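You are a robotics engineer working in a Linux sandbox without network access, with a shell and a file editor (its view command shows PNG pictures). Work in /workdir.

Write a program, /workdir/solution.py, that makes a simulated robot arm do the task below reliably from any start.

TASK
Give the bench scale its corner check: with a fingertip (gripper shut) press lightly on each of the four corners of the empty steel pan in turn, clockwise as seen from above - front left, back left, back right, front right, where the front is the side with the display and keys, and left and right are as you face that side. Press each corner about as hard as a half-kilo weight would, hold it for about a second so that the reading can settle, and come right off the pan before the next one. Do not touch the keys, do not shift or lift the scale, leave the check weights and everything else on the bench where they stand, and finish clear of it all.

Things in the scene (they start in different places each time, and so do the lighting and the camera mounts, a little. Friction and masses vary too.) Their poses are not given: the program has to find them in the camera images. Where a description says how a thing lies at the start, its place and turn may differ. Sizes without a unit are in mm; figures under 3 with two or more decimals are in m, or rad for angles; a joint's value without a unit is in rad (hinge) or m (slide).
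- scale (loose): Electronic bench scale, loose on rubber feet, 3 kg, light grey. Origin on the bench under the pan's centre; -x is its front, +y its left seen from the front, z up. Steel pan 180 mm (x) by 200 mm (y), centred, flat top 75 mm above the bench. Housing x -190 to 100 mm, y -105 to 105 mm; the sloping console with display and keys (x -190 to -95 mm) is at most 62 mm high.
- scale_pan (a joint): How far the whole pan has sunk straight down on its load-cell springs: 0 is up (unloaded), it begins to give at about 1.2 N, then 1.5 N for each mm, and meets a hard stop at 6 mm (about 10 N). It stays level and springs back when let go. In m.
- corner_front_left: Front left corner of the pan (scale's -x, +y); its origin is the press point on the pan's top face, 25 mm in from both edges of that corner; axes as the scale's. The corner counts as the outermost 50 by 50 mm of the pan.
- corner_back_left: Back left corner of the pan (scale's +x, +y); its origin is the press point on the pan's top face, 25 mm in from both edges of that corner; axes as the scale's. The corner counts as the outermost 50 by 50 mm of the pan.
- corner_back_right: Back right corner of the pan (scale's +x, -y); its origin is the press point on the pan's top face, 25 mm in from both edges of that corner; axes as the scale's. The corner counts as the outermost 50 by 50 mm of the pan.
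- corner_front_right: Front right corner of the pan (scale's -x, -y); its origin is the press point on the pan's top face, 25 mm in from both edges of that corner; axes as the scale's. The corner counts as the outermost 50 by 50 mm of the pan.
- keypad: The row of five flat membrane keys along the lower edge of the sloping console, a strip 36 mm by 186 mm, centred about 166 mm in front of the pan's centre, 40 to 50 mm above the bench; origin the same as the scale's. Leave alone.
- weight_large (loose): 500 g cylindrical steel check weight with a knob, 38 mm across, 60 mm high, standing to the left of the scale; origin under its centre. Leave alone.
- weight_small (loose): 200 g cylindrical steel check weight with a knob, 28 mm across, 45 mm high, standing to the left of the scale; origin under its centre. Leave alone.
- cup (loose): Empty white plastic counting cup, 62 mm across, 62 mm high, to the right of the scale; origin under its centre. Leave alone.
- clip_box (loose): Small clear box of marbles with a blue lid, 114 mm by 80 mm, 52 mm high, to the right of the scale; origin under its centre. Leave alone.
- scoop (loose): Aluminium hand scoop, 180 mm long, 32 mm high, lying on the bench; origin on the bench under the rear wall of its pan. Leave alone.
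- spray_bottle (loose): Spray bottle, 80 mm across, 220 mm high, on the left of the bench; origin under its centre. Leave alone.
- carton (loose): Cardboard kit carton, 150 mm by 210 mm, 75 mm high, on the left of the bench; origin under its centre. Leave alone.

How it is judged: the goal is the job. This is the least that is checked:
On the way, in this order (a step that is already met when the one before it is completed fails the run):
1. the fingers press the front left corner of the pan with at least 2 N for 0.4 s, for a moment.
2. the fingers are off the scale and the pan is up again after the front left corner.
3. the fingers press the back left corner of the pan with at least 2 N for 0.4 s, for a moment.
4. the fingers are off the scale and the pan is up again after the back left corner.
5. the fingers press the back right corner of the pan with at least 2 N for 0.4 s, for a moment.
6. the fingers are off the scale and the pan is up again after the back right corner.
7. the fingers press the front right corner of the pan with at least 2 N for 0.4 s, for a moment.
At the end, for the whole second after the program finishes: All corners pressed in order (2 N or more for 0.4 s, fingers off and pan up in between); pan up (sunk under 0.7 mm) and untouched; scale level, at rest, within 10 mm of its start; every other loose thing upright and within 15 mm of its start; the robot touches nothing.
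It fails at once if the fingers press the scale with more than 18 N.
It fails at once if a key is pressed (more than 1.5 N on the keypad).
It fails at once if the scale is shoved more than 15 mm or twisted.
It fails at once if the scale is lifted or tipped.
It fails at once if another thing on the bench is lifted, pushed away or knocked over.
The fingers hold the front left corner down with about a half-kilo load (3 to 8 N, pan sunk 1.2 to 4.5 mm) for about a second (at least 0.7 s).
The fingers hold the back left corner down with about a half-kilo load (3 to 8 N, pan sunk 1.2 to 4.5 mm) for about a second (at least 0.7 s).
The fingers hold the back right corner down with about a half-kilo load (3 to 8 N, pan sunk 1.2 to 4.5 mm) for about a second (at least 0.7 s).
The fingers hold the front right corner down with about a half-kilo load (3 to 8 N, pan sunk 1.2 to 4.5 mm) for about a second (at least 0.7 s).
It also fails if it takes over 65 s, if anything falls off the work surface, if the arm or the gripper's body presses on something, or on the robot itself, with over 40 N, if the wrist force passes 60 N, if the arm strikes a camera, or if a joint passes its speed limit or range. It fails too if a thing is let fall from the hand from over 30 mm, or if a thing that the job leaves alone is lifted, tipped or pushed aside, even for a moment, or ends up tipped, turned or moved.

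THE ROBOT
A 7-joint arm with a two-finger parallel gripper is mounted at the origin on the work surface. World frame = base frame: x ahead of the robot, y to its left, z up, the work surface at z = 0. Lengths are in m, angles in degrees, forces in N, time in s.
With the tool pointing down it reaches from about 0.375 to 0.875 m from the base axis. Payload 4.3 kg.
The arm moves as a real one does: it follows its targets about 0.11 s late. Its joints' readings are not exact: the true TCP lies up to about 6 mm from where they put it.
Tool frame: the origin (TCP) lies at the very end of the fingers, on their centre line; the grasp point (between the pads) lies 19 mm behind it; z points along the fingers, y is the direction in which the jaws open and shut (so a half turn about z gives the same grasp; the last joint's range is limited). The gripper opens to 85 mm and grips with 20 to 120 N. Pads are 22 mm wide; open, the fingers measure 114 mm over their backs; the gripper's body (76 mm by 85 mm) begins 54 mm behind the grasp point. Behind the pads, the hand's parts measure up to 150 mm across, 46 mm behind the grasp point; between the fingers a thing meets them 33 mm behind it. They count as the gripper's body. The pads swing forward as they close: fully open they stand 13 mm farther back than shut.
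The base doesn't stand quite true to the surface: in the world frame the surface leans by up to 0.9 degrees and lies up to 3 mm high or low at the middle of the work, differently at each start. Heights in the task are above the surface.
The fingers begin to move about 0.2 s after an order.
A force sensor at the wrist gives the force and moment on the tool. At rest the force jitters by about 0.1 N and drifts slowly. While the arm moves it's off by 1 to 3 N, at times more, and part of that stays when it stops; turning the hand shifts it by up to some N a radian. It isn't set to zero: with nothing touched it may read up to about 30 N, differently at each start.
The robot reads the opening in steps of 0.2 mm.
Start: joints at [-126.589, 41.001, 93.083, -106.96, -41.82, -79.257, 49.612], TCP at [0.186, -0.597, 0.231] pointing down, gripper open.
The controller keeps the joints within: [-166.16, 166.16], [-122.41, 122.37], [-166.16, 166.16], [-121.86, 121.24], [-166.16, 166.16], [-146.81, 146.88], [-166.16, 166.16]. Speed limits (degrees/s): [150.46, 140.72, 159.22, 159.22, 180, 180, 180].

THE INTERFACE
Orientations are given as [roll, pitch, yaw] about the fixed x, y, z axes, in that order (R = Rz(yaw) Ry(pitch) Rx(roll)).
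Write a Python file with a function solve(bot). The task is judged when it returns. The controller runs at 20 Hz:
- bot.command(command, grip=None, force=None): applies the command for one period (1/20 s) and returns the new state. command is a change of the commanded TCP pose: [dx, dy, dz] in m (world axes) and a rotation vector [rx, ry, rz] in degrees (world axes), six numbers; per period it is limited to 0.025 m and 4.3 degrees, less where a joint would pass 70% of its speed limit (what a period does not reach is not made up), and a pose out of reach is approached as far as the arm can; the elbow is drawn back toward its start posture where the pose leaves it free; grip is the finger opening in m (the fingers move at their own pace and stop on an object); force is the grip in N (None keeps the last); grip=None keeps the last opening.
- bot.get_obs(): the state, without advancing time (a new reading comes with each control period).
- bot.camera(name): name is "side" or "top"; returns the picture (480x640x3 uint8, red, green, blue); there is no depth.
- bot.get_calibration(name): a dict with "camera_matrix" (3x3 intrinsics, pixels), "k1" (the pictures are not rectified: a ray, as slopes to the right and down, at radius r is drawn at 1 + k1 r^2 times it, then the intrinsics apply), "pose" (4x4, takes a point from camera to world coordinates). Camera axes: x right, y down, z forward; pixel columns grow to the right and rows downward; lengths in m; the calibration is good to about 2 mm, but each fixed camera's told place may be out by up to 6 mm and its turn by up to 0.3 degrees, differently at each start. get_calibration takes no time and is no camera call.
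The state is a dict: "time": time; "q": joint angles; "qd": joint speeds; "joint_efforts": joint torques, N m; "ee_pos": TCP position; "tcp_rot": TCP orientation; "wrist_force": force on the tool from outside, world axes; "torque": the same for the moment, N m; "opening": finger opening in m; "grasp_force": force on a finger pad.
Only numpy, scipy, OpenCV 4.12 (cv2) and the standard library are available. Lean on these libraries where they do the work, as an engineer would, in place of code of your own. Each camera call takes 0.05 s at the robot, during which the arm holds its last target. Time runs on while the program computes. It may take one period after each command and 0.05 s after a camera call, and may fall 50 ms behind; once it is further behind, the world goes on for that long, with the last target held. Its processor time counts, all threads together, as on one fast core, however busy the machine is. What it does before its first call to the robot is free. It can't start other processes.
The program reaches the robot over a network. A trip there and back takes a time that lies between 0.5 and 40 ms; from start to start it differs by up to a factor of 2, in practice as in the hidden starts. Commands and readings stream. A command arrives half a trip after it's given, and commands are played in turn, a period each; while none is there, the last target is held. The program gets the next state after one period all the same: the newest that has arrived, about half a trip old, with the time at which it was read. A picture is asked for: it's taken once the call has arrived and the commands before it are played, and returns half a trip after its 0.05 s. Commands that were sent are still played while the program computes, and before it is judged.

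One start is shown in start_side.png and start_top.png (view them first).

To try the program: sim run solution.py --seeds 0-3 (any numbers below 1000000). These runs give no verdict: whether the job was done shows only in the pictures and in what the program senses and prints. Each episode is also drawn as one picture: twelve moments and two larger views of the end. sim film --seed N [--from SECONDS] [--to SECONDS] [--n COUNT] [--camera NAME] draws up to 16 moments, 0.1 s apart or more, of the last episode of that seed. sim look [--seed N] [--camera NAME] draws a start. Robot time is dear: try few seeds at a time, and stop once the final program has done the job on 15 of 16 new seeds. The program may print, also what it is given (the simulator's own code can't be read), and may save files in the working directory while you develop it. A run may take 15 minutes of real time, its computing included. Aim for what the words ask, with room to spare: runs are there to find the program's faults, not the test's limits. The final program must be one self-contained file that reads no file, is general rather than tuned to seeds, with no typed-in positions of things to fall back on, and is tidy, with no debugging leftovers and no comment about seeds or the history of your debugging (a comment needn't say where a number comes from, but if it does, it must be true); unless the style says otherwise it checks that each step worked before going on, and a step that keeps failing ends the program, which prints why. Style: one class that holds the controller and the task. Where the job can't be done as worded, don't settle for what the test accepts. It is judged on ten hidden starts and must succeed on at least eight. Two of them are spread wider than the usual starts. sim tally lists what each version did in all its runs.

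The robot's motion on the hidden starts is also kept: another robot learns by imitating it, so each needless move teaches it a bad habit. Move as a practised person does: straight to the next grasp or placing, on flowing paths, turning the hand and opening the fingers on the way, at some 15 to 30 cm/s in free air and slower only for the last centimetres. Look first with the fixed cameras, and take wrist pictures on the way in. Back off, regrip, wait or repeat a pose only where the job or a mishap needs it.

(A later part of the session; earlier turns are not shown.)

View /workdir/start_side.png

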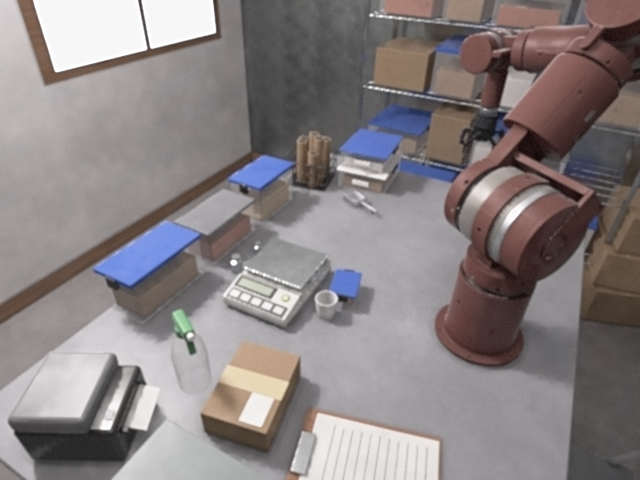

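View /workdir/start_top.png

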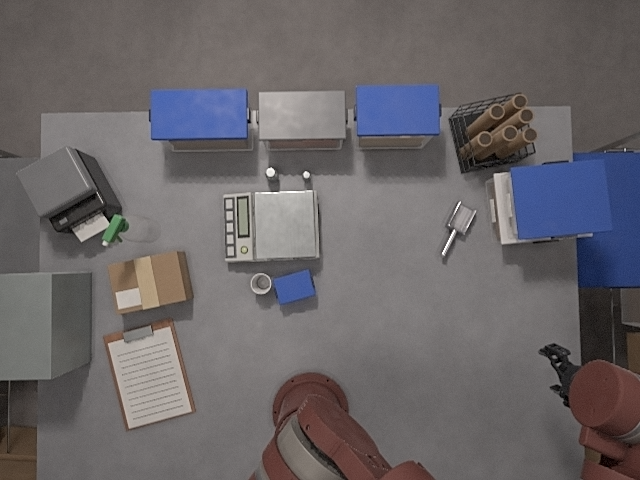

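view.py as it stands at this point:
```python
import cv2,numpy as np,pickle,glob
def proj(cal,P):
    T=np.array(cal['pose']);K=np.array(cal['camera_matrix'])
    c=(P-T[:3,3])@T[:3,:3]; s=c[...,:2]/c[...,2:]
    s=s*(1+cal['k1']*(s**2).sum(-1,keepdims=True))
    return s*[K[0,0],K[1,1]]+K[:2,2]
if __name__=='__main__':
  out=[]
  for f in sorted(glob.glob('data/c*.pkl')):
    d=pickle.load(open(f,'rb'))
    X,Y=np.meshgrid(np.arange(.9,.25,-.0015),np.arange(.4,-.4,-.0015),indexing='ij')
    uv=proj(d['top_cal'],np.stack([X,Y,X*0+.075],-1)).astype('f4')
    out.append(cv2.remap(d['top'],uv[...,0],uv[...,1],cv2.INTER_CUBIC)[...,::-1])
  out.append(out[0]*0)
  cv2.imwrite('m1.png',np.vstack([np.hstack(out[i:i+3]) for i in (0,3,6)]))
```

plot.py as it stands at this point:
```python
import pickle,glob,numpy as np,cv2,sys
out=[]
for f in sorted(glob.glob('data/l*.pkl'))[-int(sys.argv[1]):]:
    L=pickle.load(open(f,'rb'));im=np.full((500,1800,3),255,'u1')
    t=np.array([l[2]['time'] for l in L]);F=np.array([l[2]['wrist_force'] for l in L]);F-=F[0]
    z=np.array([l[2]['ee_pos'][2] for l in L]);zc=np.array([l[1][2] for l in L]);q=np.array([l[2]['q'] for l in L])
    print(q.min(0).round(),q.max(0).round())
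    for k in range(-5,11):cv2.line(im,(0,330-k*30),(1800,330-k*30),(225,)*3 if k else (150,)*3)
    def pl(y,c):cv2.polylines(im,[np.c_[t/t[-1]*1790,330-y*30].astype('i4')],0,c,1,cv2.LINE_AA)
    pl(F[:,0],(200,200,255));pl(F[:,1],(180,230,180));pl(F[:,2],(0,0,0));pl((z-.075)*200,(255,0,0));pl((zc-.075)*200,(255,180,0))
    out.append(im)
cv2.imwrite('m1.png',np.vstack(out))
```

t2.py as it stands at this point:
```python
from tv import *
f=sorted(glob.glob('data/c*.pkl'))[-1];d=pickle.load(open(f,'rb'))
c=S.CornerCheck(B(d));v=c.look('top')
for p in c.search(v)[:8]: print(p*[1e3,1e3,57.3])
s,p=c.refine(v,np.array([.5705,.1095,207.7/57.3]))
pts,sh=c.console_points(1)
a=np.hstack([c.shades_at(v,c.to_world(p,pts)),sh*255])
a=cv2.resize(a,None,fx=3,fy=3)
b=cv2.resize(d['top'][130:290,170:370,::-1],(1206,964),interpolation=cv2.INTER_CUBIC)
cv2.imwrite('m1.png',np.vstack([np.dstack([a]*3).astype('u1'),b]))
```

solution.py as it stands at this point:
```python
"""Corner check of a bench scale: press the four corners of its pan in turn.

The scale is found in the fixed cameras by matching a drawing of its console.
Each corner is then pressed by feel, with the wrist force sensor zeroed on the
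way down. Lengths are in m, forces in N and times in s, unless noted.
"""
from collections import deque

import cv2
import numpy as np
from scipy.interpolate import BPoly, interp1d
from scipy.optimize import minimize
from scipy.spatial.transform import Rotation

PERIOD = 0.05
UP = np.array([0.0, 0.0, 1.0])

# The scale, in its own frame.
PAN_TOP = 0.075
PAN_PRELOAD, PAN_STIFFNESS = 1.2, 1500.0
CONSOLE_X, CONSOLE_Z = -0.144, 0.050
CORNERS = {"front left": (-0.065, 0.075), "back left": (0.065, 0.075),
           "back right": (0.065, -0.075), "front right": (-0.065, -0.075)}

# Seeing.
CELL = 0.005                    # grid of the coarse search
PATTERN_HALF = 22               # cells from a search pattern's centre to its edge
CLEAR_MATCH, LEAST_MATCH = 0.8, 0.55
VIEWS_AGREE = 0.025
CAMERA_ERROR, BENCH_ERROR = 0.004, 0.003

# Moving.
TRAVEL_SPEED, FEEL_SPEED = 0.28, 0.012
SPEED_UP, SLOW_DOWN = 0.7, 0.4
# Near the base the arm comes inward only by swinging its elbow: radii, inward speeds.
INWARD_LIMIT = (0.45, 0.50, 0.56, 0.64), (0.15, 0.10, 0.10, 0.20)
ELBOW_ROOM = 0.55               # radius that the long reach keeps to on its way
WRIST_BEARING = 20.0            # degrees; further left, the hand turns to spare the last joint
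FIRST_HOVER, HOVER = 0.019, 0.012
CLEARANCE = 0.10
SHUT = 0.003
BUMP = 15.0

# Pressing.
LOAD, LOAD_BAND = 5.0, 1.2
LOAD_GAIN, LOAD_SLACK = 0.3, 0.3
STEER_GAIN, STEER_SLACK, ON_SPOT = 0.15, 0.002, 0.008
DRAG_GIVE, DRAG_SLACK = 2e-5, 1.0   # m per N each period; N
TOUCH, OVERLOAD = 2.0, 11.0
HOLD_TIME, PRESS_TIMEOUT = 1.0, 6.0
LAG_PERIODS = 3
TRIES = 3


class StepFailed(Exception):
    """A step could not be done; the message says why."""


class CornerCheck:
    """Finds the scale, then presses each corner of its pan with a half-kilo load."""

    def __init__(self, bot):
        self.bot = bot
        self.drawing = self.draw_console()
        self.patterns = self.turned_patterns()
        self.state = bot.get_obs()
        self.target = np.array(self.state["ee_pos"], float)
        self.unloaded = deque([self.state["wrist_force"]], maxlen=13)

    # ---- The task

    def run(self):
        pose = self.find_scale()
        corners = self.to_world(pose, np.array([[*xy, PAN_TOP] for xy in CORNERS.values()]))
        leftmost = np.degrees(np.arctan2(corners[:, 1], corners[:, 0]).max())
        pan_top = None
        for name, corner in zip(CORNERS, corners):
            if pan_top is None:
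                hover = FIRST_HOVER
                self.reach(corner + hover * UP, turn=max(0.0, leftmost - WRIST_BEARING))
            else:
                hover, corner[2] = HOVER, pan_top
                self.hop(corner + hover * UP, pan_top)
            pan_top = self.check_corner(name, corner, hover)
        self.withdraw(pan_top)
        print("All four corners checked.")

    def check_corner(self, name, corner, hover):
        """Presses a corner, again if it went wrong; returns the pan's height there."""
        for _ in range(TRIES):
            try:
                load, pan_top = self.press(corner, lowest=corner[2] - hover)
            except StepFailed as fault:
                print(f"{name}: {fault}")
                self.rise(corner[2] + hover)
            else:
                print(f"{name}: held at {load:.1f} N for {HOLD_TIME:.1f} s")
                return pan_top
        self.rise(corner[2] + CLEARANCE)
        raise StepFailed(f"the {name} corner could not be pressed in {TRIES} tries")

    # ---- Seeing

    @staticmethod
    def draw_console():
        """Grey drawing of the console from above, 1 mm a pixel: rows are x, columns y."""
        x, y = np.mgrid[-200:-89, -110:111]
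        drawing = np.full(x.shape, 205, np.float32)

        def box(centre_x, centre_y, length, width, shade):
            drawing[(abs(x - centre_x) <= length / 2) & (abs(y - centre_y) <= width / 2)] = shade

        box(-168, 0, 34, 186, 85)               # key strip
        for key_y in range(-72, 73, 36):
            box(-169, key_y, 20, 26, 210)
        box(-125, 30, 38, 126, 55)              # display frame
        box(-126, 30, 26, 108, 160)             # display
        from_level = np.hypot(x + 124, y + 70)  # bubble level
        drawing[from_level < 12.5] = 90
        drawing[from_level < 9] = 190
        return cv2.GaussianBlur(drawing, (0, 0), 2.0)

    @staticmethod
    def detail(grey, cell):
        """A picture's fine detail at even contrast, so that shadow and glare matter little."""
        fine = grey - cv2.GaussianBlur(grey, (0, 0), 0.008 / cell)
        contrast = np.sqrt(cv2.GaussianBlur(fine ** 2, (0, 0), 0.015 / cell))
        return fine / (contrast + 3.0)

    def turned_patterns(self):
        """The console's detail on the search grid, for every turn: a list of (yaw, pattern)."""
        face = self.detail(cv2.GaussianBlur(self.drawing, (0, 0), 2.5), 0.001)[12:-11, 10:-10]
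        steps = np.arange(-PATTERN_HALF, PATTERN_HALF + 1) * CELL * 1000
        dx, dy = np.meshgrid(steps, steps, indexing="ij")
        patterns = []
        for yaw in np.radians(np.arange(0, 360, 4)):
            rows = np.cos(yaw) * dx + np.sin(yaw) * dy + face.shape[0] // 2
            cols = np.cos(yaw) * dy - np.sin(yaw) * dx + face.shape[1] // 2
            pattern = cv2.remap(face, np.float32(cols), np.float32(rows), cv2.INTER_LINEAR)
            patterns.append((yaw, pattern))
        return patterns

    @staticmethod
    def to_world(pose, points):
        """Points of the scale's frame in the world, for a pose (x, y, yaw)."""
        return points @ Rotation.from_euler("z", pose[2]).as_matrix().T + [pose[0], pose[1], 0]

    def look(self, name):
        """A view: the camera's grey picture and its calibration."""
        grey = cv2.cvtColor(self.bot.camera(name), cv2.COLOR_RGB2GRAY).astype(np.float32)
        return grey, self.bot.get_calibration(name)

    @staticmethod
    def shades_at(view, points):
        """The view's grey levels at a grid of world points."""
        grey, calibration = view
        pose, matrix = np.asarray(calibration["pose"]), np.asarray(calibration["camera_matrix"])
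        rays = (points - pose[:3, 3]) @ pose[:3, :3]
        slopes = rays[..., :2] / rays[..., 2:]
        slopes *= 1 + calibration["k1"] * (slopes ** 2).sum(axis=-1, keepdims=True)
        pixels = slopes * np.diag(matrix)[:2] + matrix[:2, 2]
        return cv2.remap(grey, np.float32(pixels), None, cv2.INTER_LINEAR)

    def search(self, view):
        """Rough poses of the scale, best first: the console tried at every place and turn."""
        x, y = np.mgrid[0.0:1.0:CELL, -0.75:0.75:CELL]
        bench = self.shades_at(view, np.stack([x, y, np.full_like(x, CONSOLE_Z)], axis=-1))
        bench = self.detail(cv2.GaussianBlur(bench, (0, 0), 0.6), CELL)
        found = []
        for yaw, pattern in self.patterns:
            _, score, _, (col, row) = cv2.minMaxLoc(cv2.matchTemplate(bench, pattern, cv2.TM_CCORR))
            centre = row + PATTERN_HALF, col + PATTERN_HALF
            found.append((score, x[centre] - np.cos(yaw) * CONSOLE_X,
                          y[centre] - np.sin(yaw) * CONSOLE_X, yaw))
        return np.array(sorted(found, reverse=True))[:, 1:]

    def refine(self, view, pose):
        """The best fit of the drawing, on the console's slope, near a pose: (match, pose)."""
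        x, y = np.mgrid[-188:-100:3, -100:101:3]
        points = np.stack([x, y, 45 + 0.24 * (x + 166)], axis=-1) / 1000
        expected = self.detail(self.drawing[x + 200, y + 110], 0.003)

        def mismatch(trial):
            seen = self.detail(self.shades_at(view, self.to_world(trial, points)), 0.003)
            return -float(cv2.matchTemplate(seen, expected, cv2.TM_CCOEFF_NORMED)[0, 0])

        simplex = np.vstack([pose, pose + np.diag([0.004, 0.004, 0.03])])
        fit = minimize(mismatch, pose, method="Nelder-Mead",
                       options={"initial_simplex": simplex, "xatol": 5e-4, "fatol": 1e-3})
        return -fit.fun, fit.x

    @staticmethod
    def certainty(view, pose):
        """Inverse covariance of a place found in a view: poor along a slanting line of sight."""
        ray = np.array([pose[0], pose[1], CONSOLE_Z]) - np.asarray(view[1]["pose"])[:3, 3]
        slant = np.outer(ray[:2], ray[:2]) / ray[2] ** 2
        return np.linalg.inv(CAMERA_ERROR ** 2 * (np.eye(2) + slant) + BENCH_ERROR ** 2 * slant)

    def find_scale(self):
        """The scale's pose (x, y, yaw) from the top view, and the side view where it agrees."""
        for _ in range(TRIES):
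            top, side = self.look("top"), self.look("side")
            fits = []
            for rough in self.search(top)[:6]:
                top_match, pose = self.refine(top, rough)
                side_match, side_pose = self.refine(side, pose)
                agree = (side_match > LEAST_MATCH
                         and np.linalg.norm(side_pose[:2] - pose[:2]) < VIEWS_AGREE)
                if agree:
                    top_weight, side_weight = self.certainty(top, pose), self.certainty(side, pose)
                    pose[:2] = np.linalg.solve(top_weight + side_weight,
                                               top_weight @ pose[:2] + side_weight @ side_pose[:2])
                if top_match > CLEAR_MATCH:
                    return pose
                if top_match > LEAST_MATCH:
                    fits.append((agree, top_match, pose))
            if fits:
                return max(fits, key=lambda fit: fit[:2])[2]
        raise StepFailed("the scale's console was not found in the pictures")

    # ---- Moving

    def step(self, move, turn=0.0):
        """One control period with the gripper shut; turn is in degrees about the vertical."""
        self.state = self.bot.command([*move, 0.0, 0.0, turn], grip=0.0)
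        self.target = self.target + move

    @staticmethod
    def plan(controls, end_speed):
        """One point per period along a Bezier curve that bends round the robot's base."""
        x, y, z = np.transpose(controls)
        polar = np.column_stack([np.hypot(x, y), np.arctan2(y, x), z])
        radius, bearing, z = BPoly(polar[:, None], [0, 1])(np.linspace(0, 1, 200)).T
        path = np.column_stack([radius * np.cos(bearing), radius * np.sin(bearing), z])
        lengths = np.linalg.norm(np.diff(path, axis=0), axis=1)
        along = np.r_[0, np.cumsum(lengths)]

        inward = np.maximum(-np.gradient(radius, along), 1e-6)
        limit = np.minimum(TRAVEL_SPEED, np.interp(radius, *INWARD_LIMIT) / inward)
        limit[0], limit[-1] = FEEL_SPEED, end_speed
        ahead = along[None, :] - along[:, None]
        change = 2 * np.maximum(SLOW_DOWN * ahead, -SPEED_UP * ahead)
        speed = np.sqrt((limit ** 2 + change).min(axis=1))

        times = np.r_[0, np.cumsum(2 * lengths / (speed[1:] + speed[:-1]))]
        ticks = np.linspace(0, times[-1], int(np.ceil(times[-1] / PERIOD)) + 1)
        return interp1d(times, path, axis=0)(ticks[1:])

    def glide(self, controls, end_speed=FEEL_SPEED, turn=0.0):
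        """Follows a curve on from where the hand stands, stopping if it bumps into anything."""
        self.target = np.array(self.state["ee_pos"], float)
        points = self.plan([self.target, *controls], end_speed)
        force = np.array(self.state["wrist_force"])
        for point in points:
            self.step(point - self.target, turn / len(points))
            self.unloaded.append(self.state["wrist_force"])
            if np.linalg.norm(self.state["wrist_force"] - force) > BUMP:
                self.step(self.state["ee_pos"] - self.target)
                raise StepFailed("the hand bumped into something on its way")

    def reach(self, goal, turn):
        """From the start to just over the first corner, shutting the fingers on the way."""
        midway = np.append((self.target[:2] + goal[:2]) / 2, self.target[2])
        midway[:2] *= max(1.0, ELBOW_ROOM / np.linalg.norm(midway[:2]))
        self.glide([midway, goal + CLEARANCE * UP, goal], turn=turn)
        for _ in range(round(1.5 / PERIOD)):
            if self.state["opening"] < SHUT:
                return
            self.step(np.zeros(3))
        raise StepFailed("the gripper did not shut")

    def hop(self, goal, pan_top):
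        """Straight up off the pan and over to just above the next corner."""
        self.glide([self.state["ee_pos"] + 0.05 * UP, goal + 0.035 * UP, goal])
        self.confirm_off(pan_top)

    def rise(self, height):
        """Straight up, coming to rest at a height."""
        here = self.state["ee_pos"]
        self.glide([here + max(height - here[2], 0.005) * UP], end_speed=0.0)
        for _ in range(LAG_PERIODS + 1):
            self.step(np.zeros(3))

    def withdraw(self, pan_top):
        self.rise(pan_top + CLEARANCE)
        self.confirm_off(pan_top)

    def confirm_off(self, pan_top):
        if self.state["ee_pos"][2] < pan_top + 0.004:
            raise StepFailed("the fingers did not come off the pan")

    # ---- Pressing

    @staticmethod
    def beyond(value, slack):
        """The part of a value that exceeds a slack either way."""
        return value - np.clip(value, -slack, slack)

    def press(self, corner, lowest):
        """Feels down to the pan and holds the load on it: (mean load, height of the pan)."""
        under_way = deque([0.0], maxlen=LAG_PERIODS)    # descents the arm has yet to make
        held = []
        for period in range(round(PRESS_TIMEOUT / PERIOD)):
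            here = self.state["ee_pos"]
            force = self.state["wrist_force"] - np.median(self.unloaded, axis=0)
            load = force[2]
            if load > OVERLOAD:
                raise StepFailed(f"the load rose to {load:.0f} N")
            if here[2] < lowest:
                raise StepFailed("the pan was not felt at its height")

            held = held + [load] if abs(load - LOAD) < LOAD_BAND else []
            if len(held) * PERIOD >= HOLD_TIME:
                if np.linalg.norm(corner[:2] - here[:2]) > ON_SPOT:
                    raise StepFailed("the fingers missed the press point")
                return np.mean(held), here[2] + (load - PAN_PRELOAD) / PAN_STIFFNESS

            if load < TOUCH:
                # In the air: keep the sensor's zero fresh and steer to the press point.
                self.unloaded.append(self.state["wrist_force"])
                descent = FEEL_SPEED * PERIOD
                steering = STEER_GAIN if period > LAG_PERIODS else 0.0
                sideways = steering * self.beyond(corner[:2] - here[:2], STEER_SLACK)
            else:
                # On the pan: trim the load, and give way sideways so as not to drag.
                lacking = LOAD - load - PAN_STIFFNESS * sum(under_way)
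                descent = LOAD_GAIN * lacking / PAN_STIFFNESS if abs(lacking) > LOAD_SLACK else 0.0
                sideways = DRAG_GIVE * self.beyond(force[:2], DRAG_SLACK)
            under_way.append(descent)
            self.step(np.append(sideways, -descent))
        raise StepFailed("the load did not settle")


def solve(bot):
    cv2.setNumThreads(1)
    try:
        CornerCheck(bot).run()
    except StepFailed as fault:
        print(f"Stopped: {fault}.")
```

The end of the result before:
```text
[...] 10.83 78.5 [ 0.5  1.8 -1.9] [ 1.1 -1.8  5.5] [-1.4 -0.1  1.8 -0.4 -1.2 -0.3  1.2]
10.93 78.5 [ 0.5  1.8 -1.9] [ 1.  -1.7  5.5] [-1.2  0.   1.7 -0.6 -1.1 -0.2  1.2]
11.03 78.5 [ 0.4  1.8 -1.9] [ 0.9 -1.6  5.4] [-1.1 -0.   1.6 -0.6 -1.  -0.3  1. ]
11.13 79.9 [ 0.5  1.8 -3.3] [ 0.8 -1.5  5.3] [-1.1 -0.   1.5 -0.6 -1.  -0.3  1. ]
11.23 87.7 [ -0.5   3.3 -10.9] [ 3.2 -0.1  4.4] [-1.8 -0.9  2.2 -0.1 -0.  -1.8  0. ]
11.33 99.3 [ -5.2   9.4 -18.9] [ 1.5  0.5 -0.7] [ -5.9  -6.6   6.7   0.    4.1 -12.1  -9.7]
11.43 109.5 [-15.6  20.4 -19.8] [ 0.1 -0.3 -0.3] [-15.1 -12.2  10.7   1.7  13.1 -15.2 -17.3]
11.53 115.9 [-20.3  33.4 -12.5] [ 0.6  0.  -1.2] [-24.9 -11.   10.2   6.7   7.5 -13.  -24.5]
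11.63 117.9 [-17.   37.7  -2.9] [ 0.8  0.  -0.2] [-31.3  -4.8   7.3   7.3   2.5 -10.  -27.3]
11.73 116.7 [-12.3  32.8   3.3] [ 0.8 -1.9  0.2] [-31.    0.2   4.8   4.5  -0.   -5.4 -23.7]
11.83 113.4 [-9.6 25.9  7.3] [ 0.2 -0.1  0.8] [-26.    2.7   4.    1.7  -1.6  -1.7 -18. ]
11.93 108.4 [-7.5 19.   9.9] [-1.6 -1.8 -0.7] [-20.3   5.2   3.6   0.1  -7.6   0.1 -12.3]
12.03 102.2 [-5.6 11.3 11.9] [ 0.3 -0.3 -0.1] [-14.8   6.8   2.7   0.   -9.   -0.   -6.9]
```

```bash
cd /workdir; python3 - <<'E'
s=open('solution.py').read()
def rep(a,b,n=1):
    global s
    assert s.count(a)==n,(a,s.count(a)); s=s.replace(a,b)
rep('''LOAD, LOAD_BAND = 5.0, 1.2
LOAD_GAIN, LOAD_SLACK = 0.3, 0.3''','''LOAD, LOAD_GAIN, LOAD_SLACK = 5.1, 0.3, 0.3
LEAST_LOAD, MOST_LOAD = 3.7, 6.8    # what counts toward the hold''')
rep('abs(load - LOAD) < LOAD_BAND','LEAST_LOAD < load < MOST_LOAD')
rep('LOAD_GAIN * lacking / PAN_STIFFNESS if abs(lacking) > LOAD_SLACK else 0.0','LOAD_GAIN * self.beyond(lacking, LOAD_SLACK) / PAN_STIFFNESS')
open('solution.py','w').write(s)
E
ls pics/look_* > /tmp/before; seq 2000 2159 | xargs -P4 -I{} sim look --seed {} --camera top | sed 's/picture: //' > /tmp/new
cat > t4.py <<'E'
import cv2,numpy as np,pickle,glob
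import solution as S
from view import proj
class B:
    def __init__(s,d):s.d=d
    def get_obs(s):return s.d['obs']
    def camera(s,n):return s.d[n]
    def get_calibration(s,n):return s.d[n+'_cal']
d=pickle.load(open(sorted(glob.glob('data/c*.pkl'))[1],'rb'));d['side']=d['side']*0
c=S.CornerCheck(B(d));T=[]
for f in open('/tmp/new').read().split():
    im=cv2.imread(f);d['top']=im[...,::-1].copy();v=c.look('top');r=c.search(v)
    s,p0=c.refine(v,r[0]);p=c.find_scale()
    far=np.flatnonzero(np.hypot(*(r[:,:2]-p[:2]).T)>.05)[0]
    C=c.to_world(p,np.array([[*xy,.075] for xy in S.CORNERS.values()]));uv=proj(d['top_cal'],C)
    for i,u in enumerate(uv):cv2.circle(im,tuple(u.round().astype(int)),2,(0,0,255) if i==0 else (0,255,0),-1)
    u=uv.mean(0).astype(int);a=cv2.resize(im[u[1]-85:u[1]+85,u[0]-85:u[0]+85],None,fx=2,fy=2)
    cv2.putText(a,'%.2f'%s,(5,20),0,.7,(0,255,255),2)
    T.append((s,np.linalg.norm(p-p0),far,np.hypot(*C.T[:2]).min(),C[:,1].max(),a))
T.sort(key=lambda t:t[0]);A=np.array([t[:5] for t in T]);print(A[:12].round(3),A.min(0),A.max(0),len(A))
cv2.imwrite('m1.png',np.vstack([np.hstack([t[5] for t in T[i:i+4]]) for i in (0,4,8)]))
E
python3 t4.py
```

View /workdir/m1.png

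```text
[[ 0.646  0.     2.     0.451  0.129]
 [ 0.823  0.     3.     0.455  0.032]
 [ 0.827  0.     2.     0.437 -0.254]
 [ 0.831  0.     3.     0.464  0.12 ]
 [ 0.833  0.     3.     0.431  0.019]
 [ 0.841  0.     3.     0.475  0.084]
 [ 0.843  0.     3.     0.529  0.179]
 [ 0.844  0.     3.     0.473  0.1  ]
 [ 0.854  0.     2.     0.448 -0.024]
 [ 0.855  0.     3.     0.435  0.019]
 [ 0.862  0.     3.     0.421  0.042]
 [ 0.867  0.     2.     0.527  0.309]] [ 0.64577955  0.          2.          0.40696554 -0.25389064] [9.61390436e-01 4.67518085e-04 4.00000000e+00 5.68850768e-01
 3.33844371e-01] 160
```

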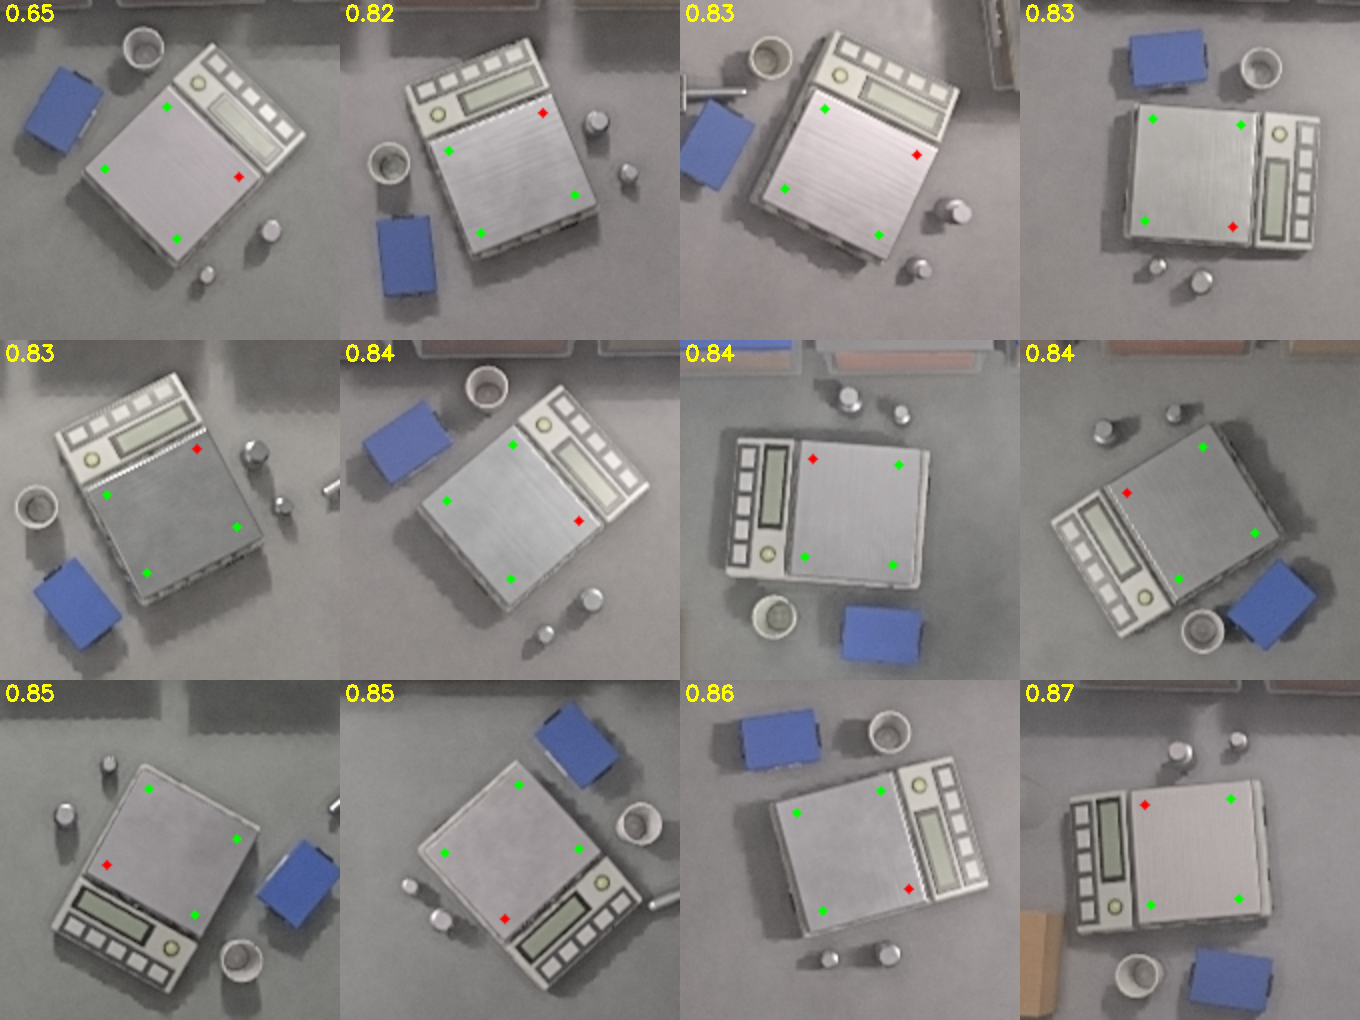

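```bash
cd /workdir; python3 - <<'E'
s=open('solution.py').read()
a=s.index('    def find_scale');b=s.index('    # ---- Moving')
s=s[:a]+'''    def cross_check(self, top, side, pose):
        """The top view's pose, blended with the side view's where that sees the console too."""
        match, other = self.refine(side, pose)
        if match < LEAST_MATCH or np.linalg.norm(other[:2] - pose[:2]) > VIEWS_AGREE:
            return pose
        top_weight, side_weight = self.certainty(top, pose), self.certainty(side, pose)
        place = np.linalg.solve(top_weight + side_weight,
                                top_weight @ pose[:2] + side_weight @ other[:2])
        return np.append(place, pose[2])

    def find_scale(self):
        """The scale's pose (x, y, yaw)."""
        for _ in range(TRIES):
            top = self.look("top")
            for rough in self.search(top)[:3]:
                match, pose = self.refine(top, rough)
                if match >= LEAST_MATCH:
                    return self.cross_check(top, self.look("side"), pose)
        raise StepFailed("the scale's console was not found in the top picture")

'''+s[b:]
s=s.replace('CLEAR_MATCH, LEAST_MATCH = 0.8, 0.55','LEAST_MATCH = 0.55')
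open('solution.py','w').write(s)
E
(cat solution.py; echo SNAP=False; cat wrap.txt) > dev.py; sim run dev.py --seeds 166,148 ; python3 plot.py 2
```

View /workdir/m1.png

```text
seed 166: ran (19.95 s, 0.07 s of it while the program computed)
  peaks (forces smoothed over 0.04 s; joint_speed as a share of its limit): {'wrist_N': 10.68, 'joint_speed': 0.73}
  printed:
     fit 0.93 [ 468.4 -187.3   58.1]
     fit 0.42 [ 472.6 -193.7   58.4]
    pose [ 468.4 -187.3   58.1]
      r 0.422 xyerr [ 0.5 -0.6] top 76.0 sunk 2.6 took 2.80
    front left: held at 4.6 N for 1.0 s
      r 0.449 xyerr [-0.6  0.3] top 74.8 sunk 2.8 took 2.30
    back left: held at 5.1 N for 1.0 s
      r 0.592 xyerr [ 0.1 -1.1] top 74.2 sunk 2.9 took 4.10
    back right: held at 5.3 N for 1.0 s
      r 0.572 xyerr [0.2 0.2] top 75.2 sunk 2.9 took 2.20
    front right: held at 5.4 N for 1.0 s
    All four corners checked.
     fit 0.43 [ 472.4 -193.7   58.5]
seed 148: ran (20.95 s, 0.07 s of it while the program computed)
  peaks (forces smoothed over 0.04 s; joint_speed as a share of its limit): {'wrist_N': 9.54, 'joint_speed': 0.48}
  printed:
     fit 0.94 [496.9 129.9  21.4]
     fit 0.84 [504.1 120.3  21.5]
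    pose [499.  127.6  21.4]
      r 0.446 xyerr [-0.2 -0.3] top 78.9 sunk 2.8 took 2.55
    front left: held at 5.3 N for 1.0 s
      r 0.576 xyerr [0.7 0.5] top 79.0 sunk 2.7 took 3.10
    back left: held at 5.8 N for 1.0 s
      r 0.592 xyerr [-0.3 -1.8] top 77.2 sunk 2.4 took 2.60
    back right: held at 4.7 N for 1.0 s
      r 0.467 xyerr [-1.1 -0.6] top 76.8 sunk 2.6 took 2.25
    front right: held at 4.6 N for 1.0 s
    All four corners checked.
     fit 0.84 [504.2 119.9  21.5]
seed 148 drawn, picture: /workdir/pics/film_20_148.png
seed 166 drawn, picture: /workdir/pics/film_20_166.png
2 run
[-127.   14.   -5. -122.  -42.  -79.   46.] [  -2.   41.   98. -100.    5.  -28.   94.]
[-127.   16.    5. -122.  -42.  -79.   50.] [  26.   41.   96. -104.   -4.  -29.  125.]
```

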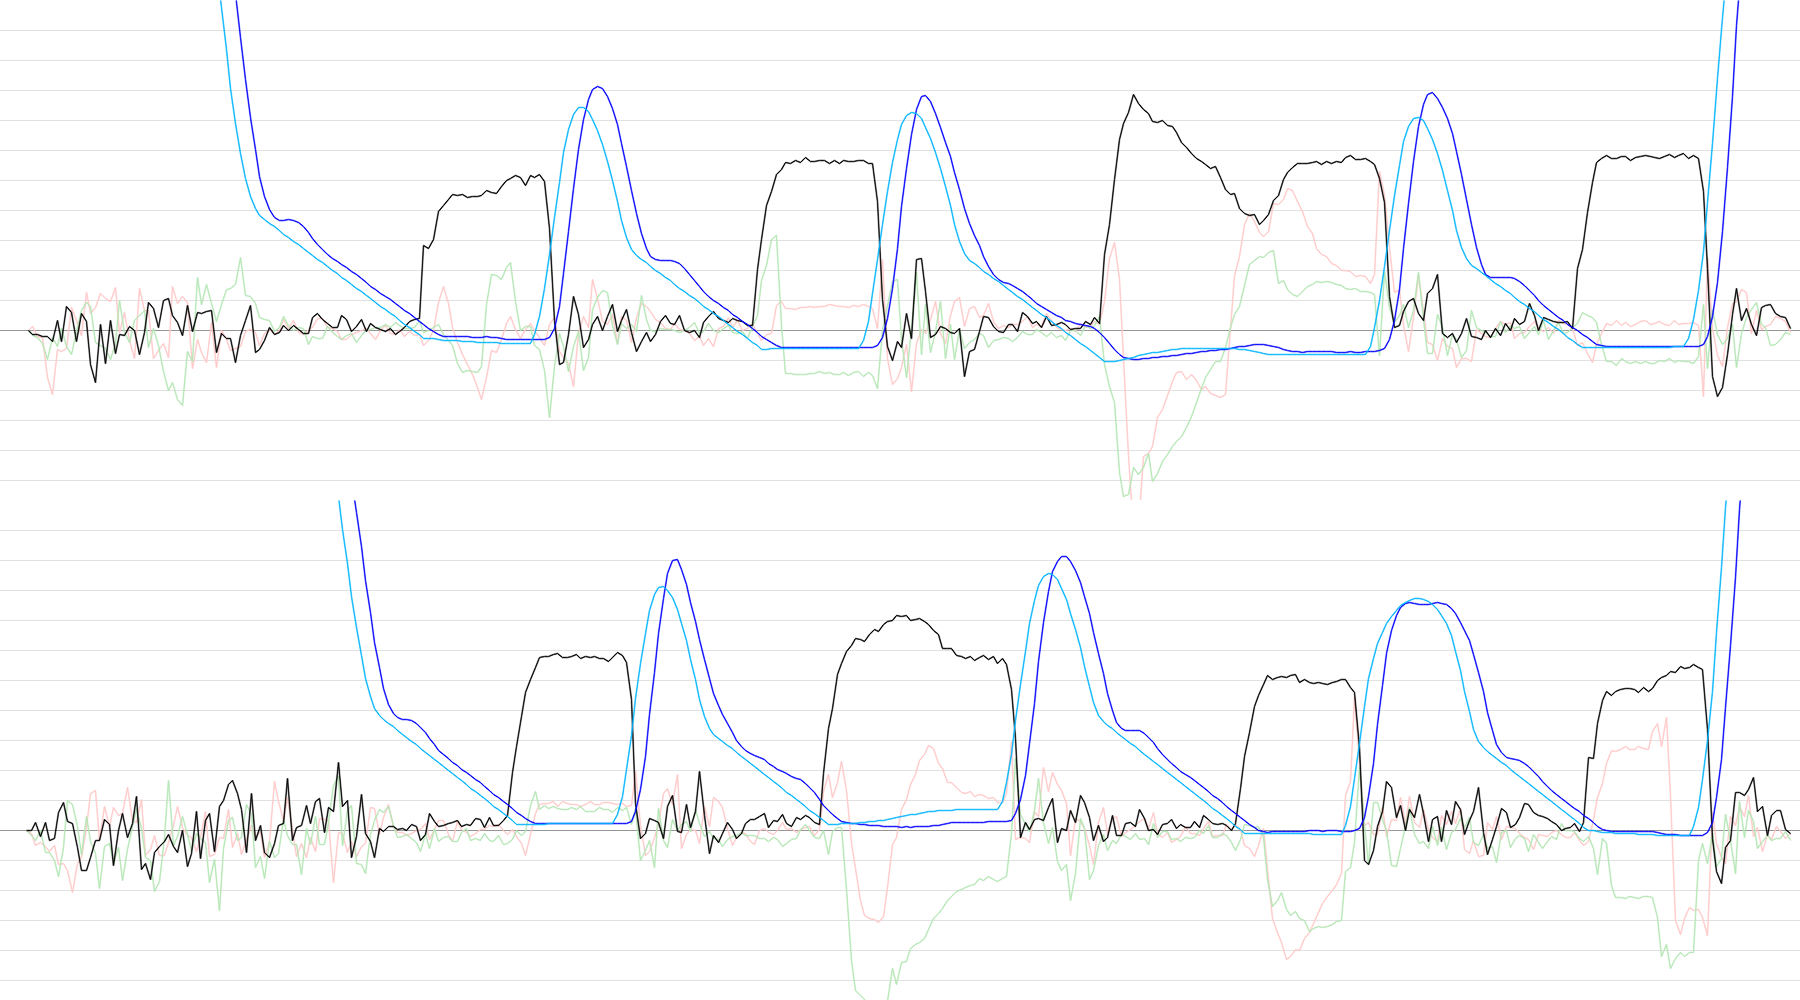

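```bash
cd /workdir; python3 - <<'E'
s=open('solution.py').read()
def rep(a,b,n=1):
    global s
    assert s.count(a)==n,(a,s.count(a)); s=s.replace(a,b)
rep('''        self.target = np.array(self.state["ee_pos"], float)
        points =''','''        if np.linalg.norm(self.target - self.state["ee_pos"]) > OUT_OF_STEP:
            self.target = np.array(self.state["ee_pos"], float)
        points =''')
rep('self.glide([self.state["ee_pos"] + 0.05 * UP,','self.glide([self.target + 0.05 * UP,')
rep('SHUT = 0.003','OUT_OF_STEP = 0.003             # beyond this, commands were lost to the joints\' limits\nSHUT = 0.003')
rep('descent = FEEL_SPEED * PERIOD','descent = FEEL_SPEED * PERIOD * np.interp(here[2] - self.target[2], *EASE_OFF)')
rep('LAG_PERIODS = 3','# A sticking joint lets the target run ahead, then catches up: leads, shares of the speed.\nEASE_OFF = (0.0022, 0.0032), (1.0, 0.3)\nLAG_PERIODS = 3')
rep('1.0, 6.0','1.0, 10.0')
rep('5.1, 0.3, 0.3','5.0, 0.35, 0.2')
rep('3.7, 6.8','3.6, 6.8')
open('solution.py','w').write(s)
E
(cat solution.py; echo SNAP=False; cat wrap.txt) > dev.py; sim run dev.py --seeds 166,148,151 | grep -v fit; python3 plot.py 3
```

View /workdir/m1.png

```text
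seed 166: ran (19.2 s, 0.07 s of it while the program computed)
  peaks (forces smoothed over 0.04 s; joint_speed as a share of its limit): {'wrist_N': 7.02, 'joint_speed': 0.73}
  printed:
    pose [ 468.4 -187.3   58.1]
      r 0.422 xyerr [ 0.5 -0.6] top 75.8 sunk 2.4 took 3.00
    front left: held at 4.7 N for 1.0 s
      r 0.449 xyerr [-0.4 -0.3] top 74.7 sunk 2.3 took 2.60
    back left: held at 4.7 N for 1.0 s
      r 0.592 xyerr [ 1.2 -0.2] top 74.2 sunk 2.7 took 2.65
    back right: held at 4.8 N for 1.0 s
      r 0.572 xyerr [ 0.2 -0.4] top 75.3 sunk 2.5 took 2.40
    front right: held at 4.7 N for 1.0 s
    All four corners checked.
seed 148: ran (20.75 s, 0.07 s of it while the program computed)
  peaks (forces smoothed over 0.04 s; joint_speed as a share of its limit): {'wrist_N': 9.0, 'joint_speed': 0.48}
  printed:
    pose [499.  127.6  21.4]
      r 0.446 xyerr [-0.2 -0.3] top 78.9 sunk 3.0 took 2.70
    front left: held at 5.5 N for 1.0 s
      r 0.576 xyerr [0.3 0.1] top 79.2 sunk 3.3 took 2.55
    back left: held at 5.7 N for 1.0 s
      r 0.592 xyerr [ 0.1 -0.1] top 77.2 sunk 2.4 took 2.60
    back right: held at 4.5 N for 1.0 s
      r 0.467 xyerr [-0.5 -0.2] top 76.7 sunk 2.5 took 2.45
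    front right: held at 4.8 N for 1.0 s
    All four corners checked.
seed 151: ran (20.13 s, 0.08 s of it while the program computed)
  peaks (forces smoothed over 0.04 s; joint_speed as a share of its limit): {'wrist_N': 9.48, 'joint_speed': 0.55}
  printed:
    pose [ 437.2 -266.6  175.7]
      r 0.605 xyerr [ 0.2 -0.2] top 74.2 sunk 2.7 took 3.10
    front left: held at 4.6 N for 1.0 s
      r 0.498 xyerr [ 0.4 -1. ] top 72.6 sunk 2.7 took 2.55
    back left: held at 5.0 N for 1.0 s
      r 0.422 xyerr [-0.2 -0.1] top 71.6 sunk 2.7 took 2.55
    back right: held at 5.1 N for 1.0 s
      r 0.544 xyerr [ 0.7 -0.3] top 73.4 sunk 2.6 took 3.40
    front right: held at 5.2 N for 1.0 s
    All four corners checked.
seed 148 drawn, picture: /workdir/pics/film_23_148.png
seed 151 drawn, picture: /workdir/pics/film_23_151.png
seed 166 drawn, picture: /workdir/pics/film_23_166.png
3 run
[-127.   14.   -5. -122.  -42.  -79.   46.] [  -2.   41.   98. -100.    5.  -28.   92.]
[-127.   16.    5. -122.  -42.  -79.   50.] [  26.   41.   96. -104.   -4.  -29.  124.]
[-127.   24.   -5. -122.  -56.  -79.   48.] [ -15.   49.   93. -106.    6.  -27.   95.]
```

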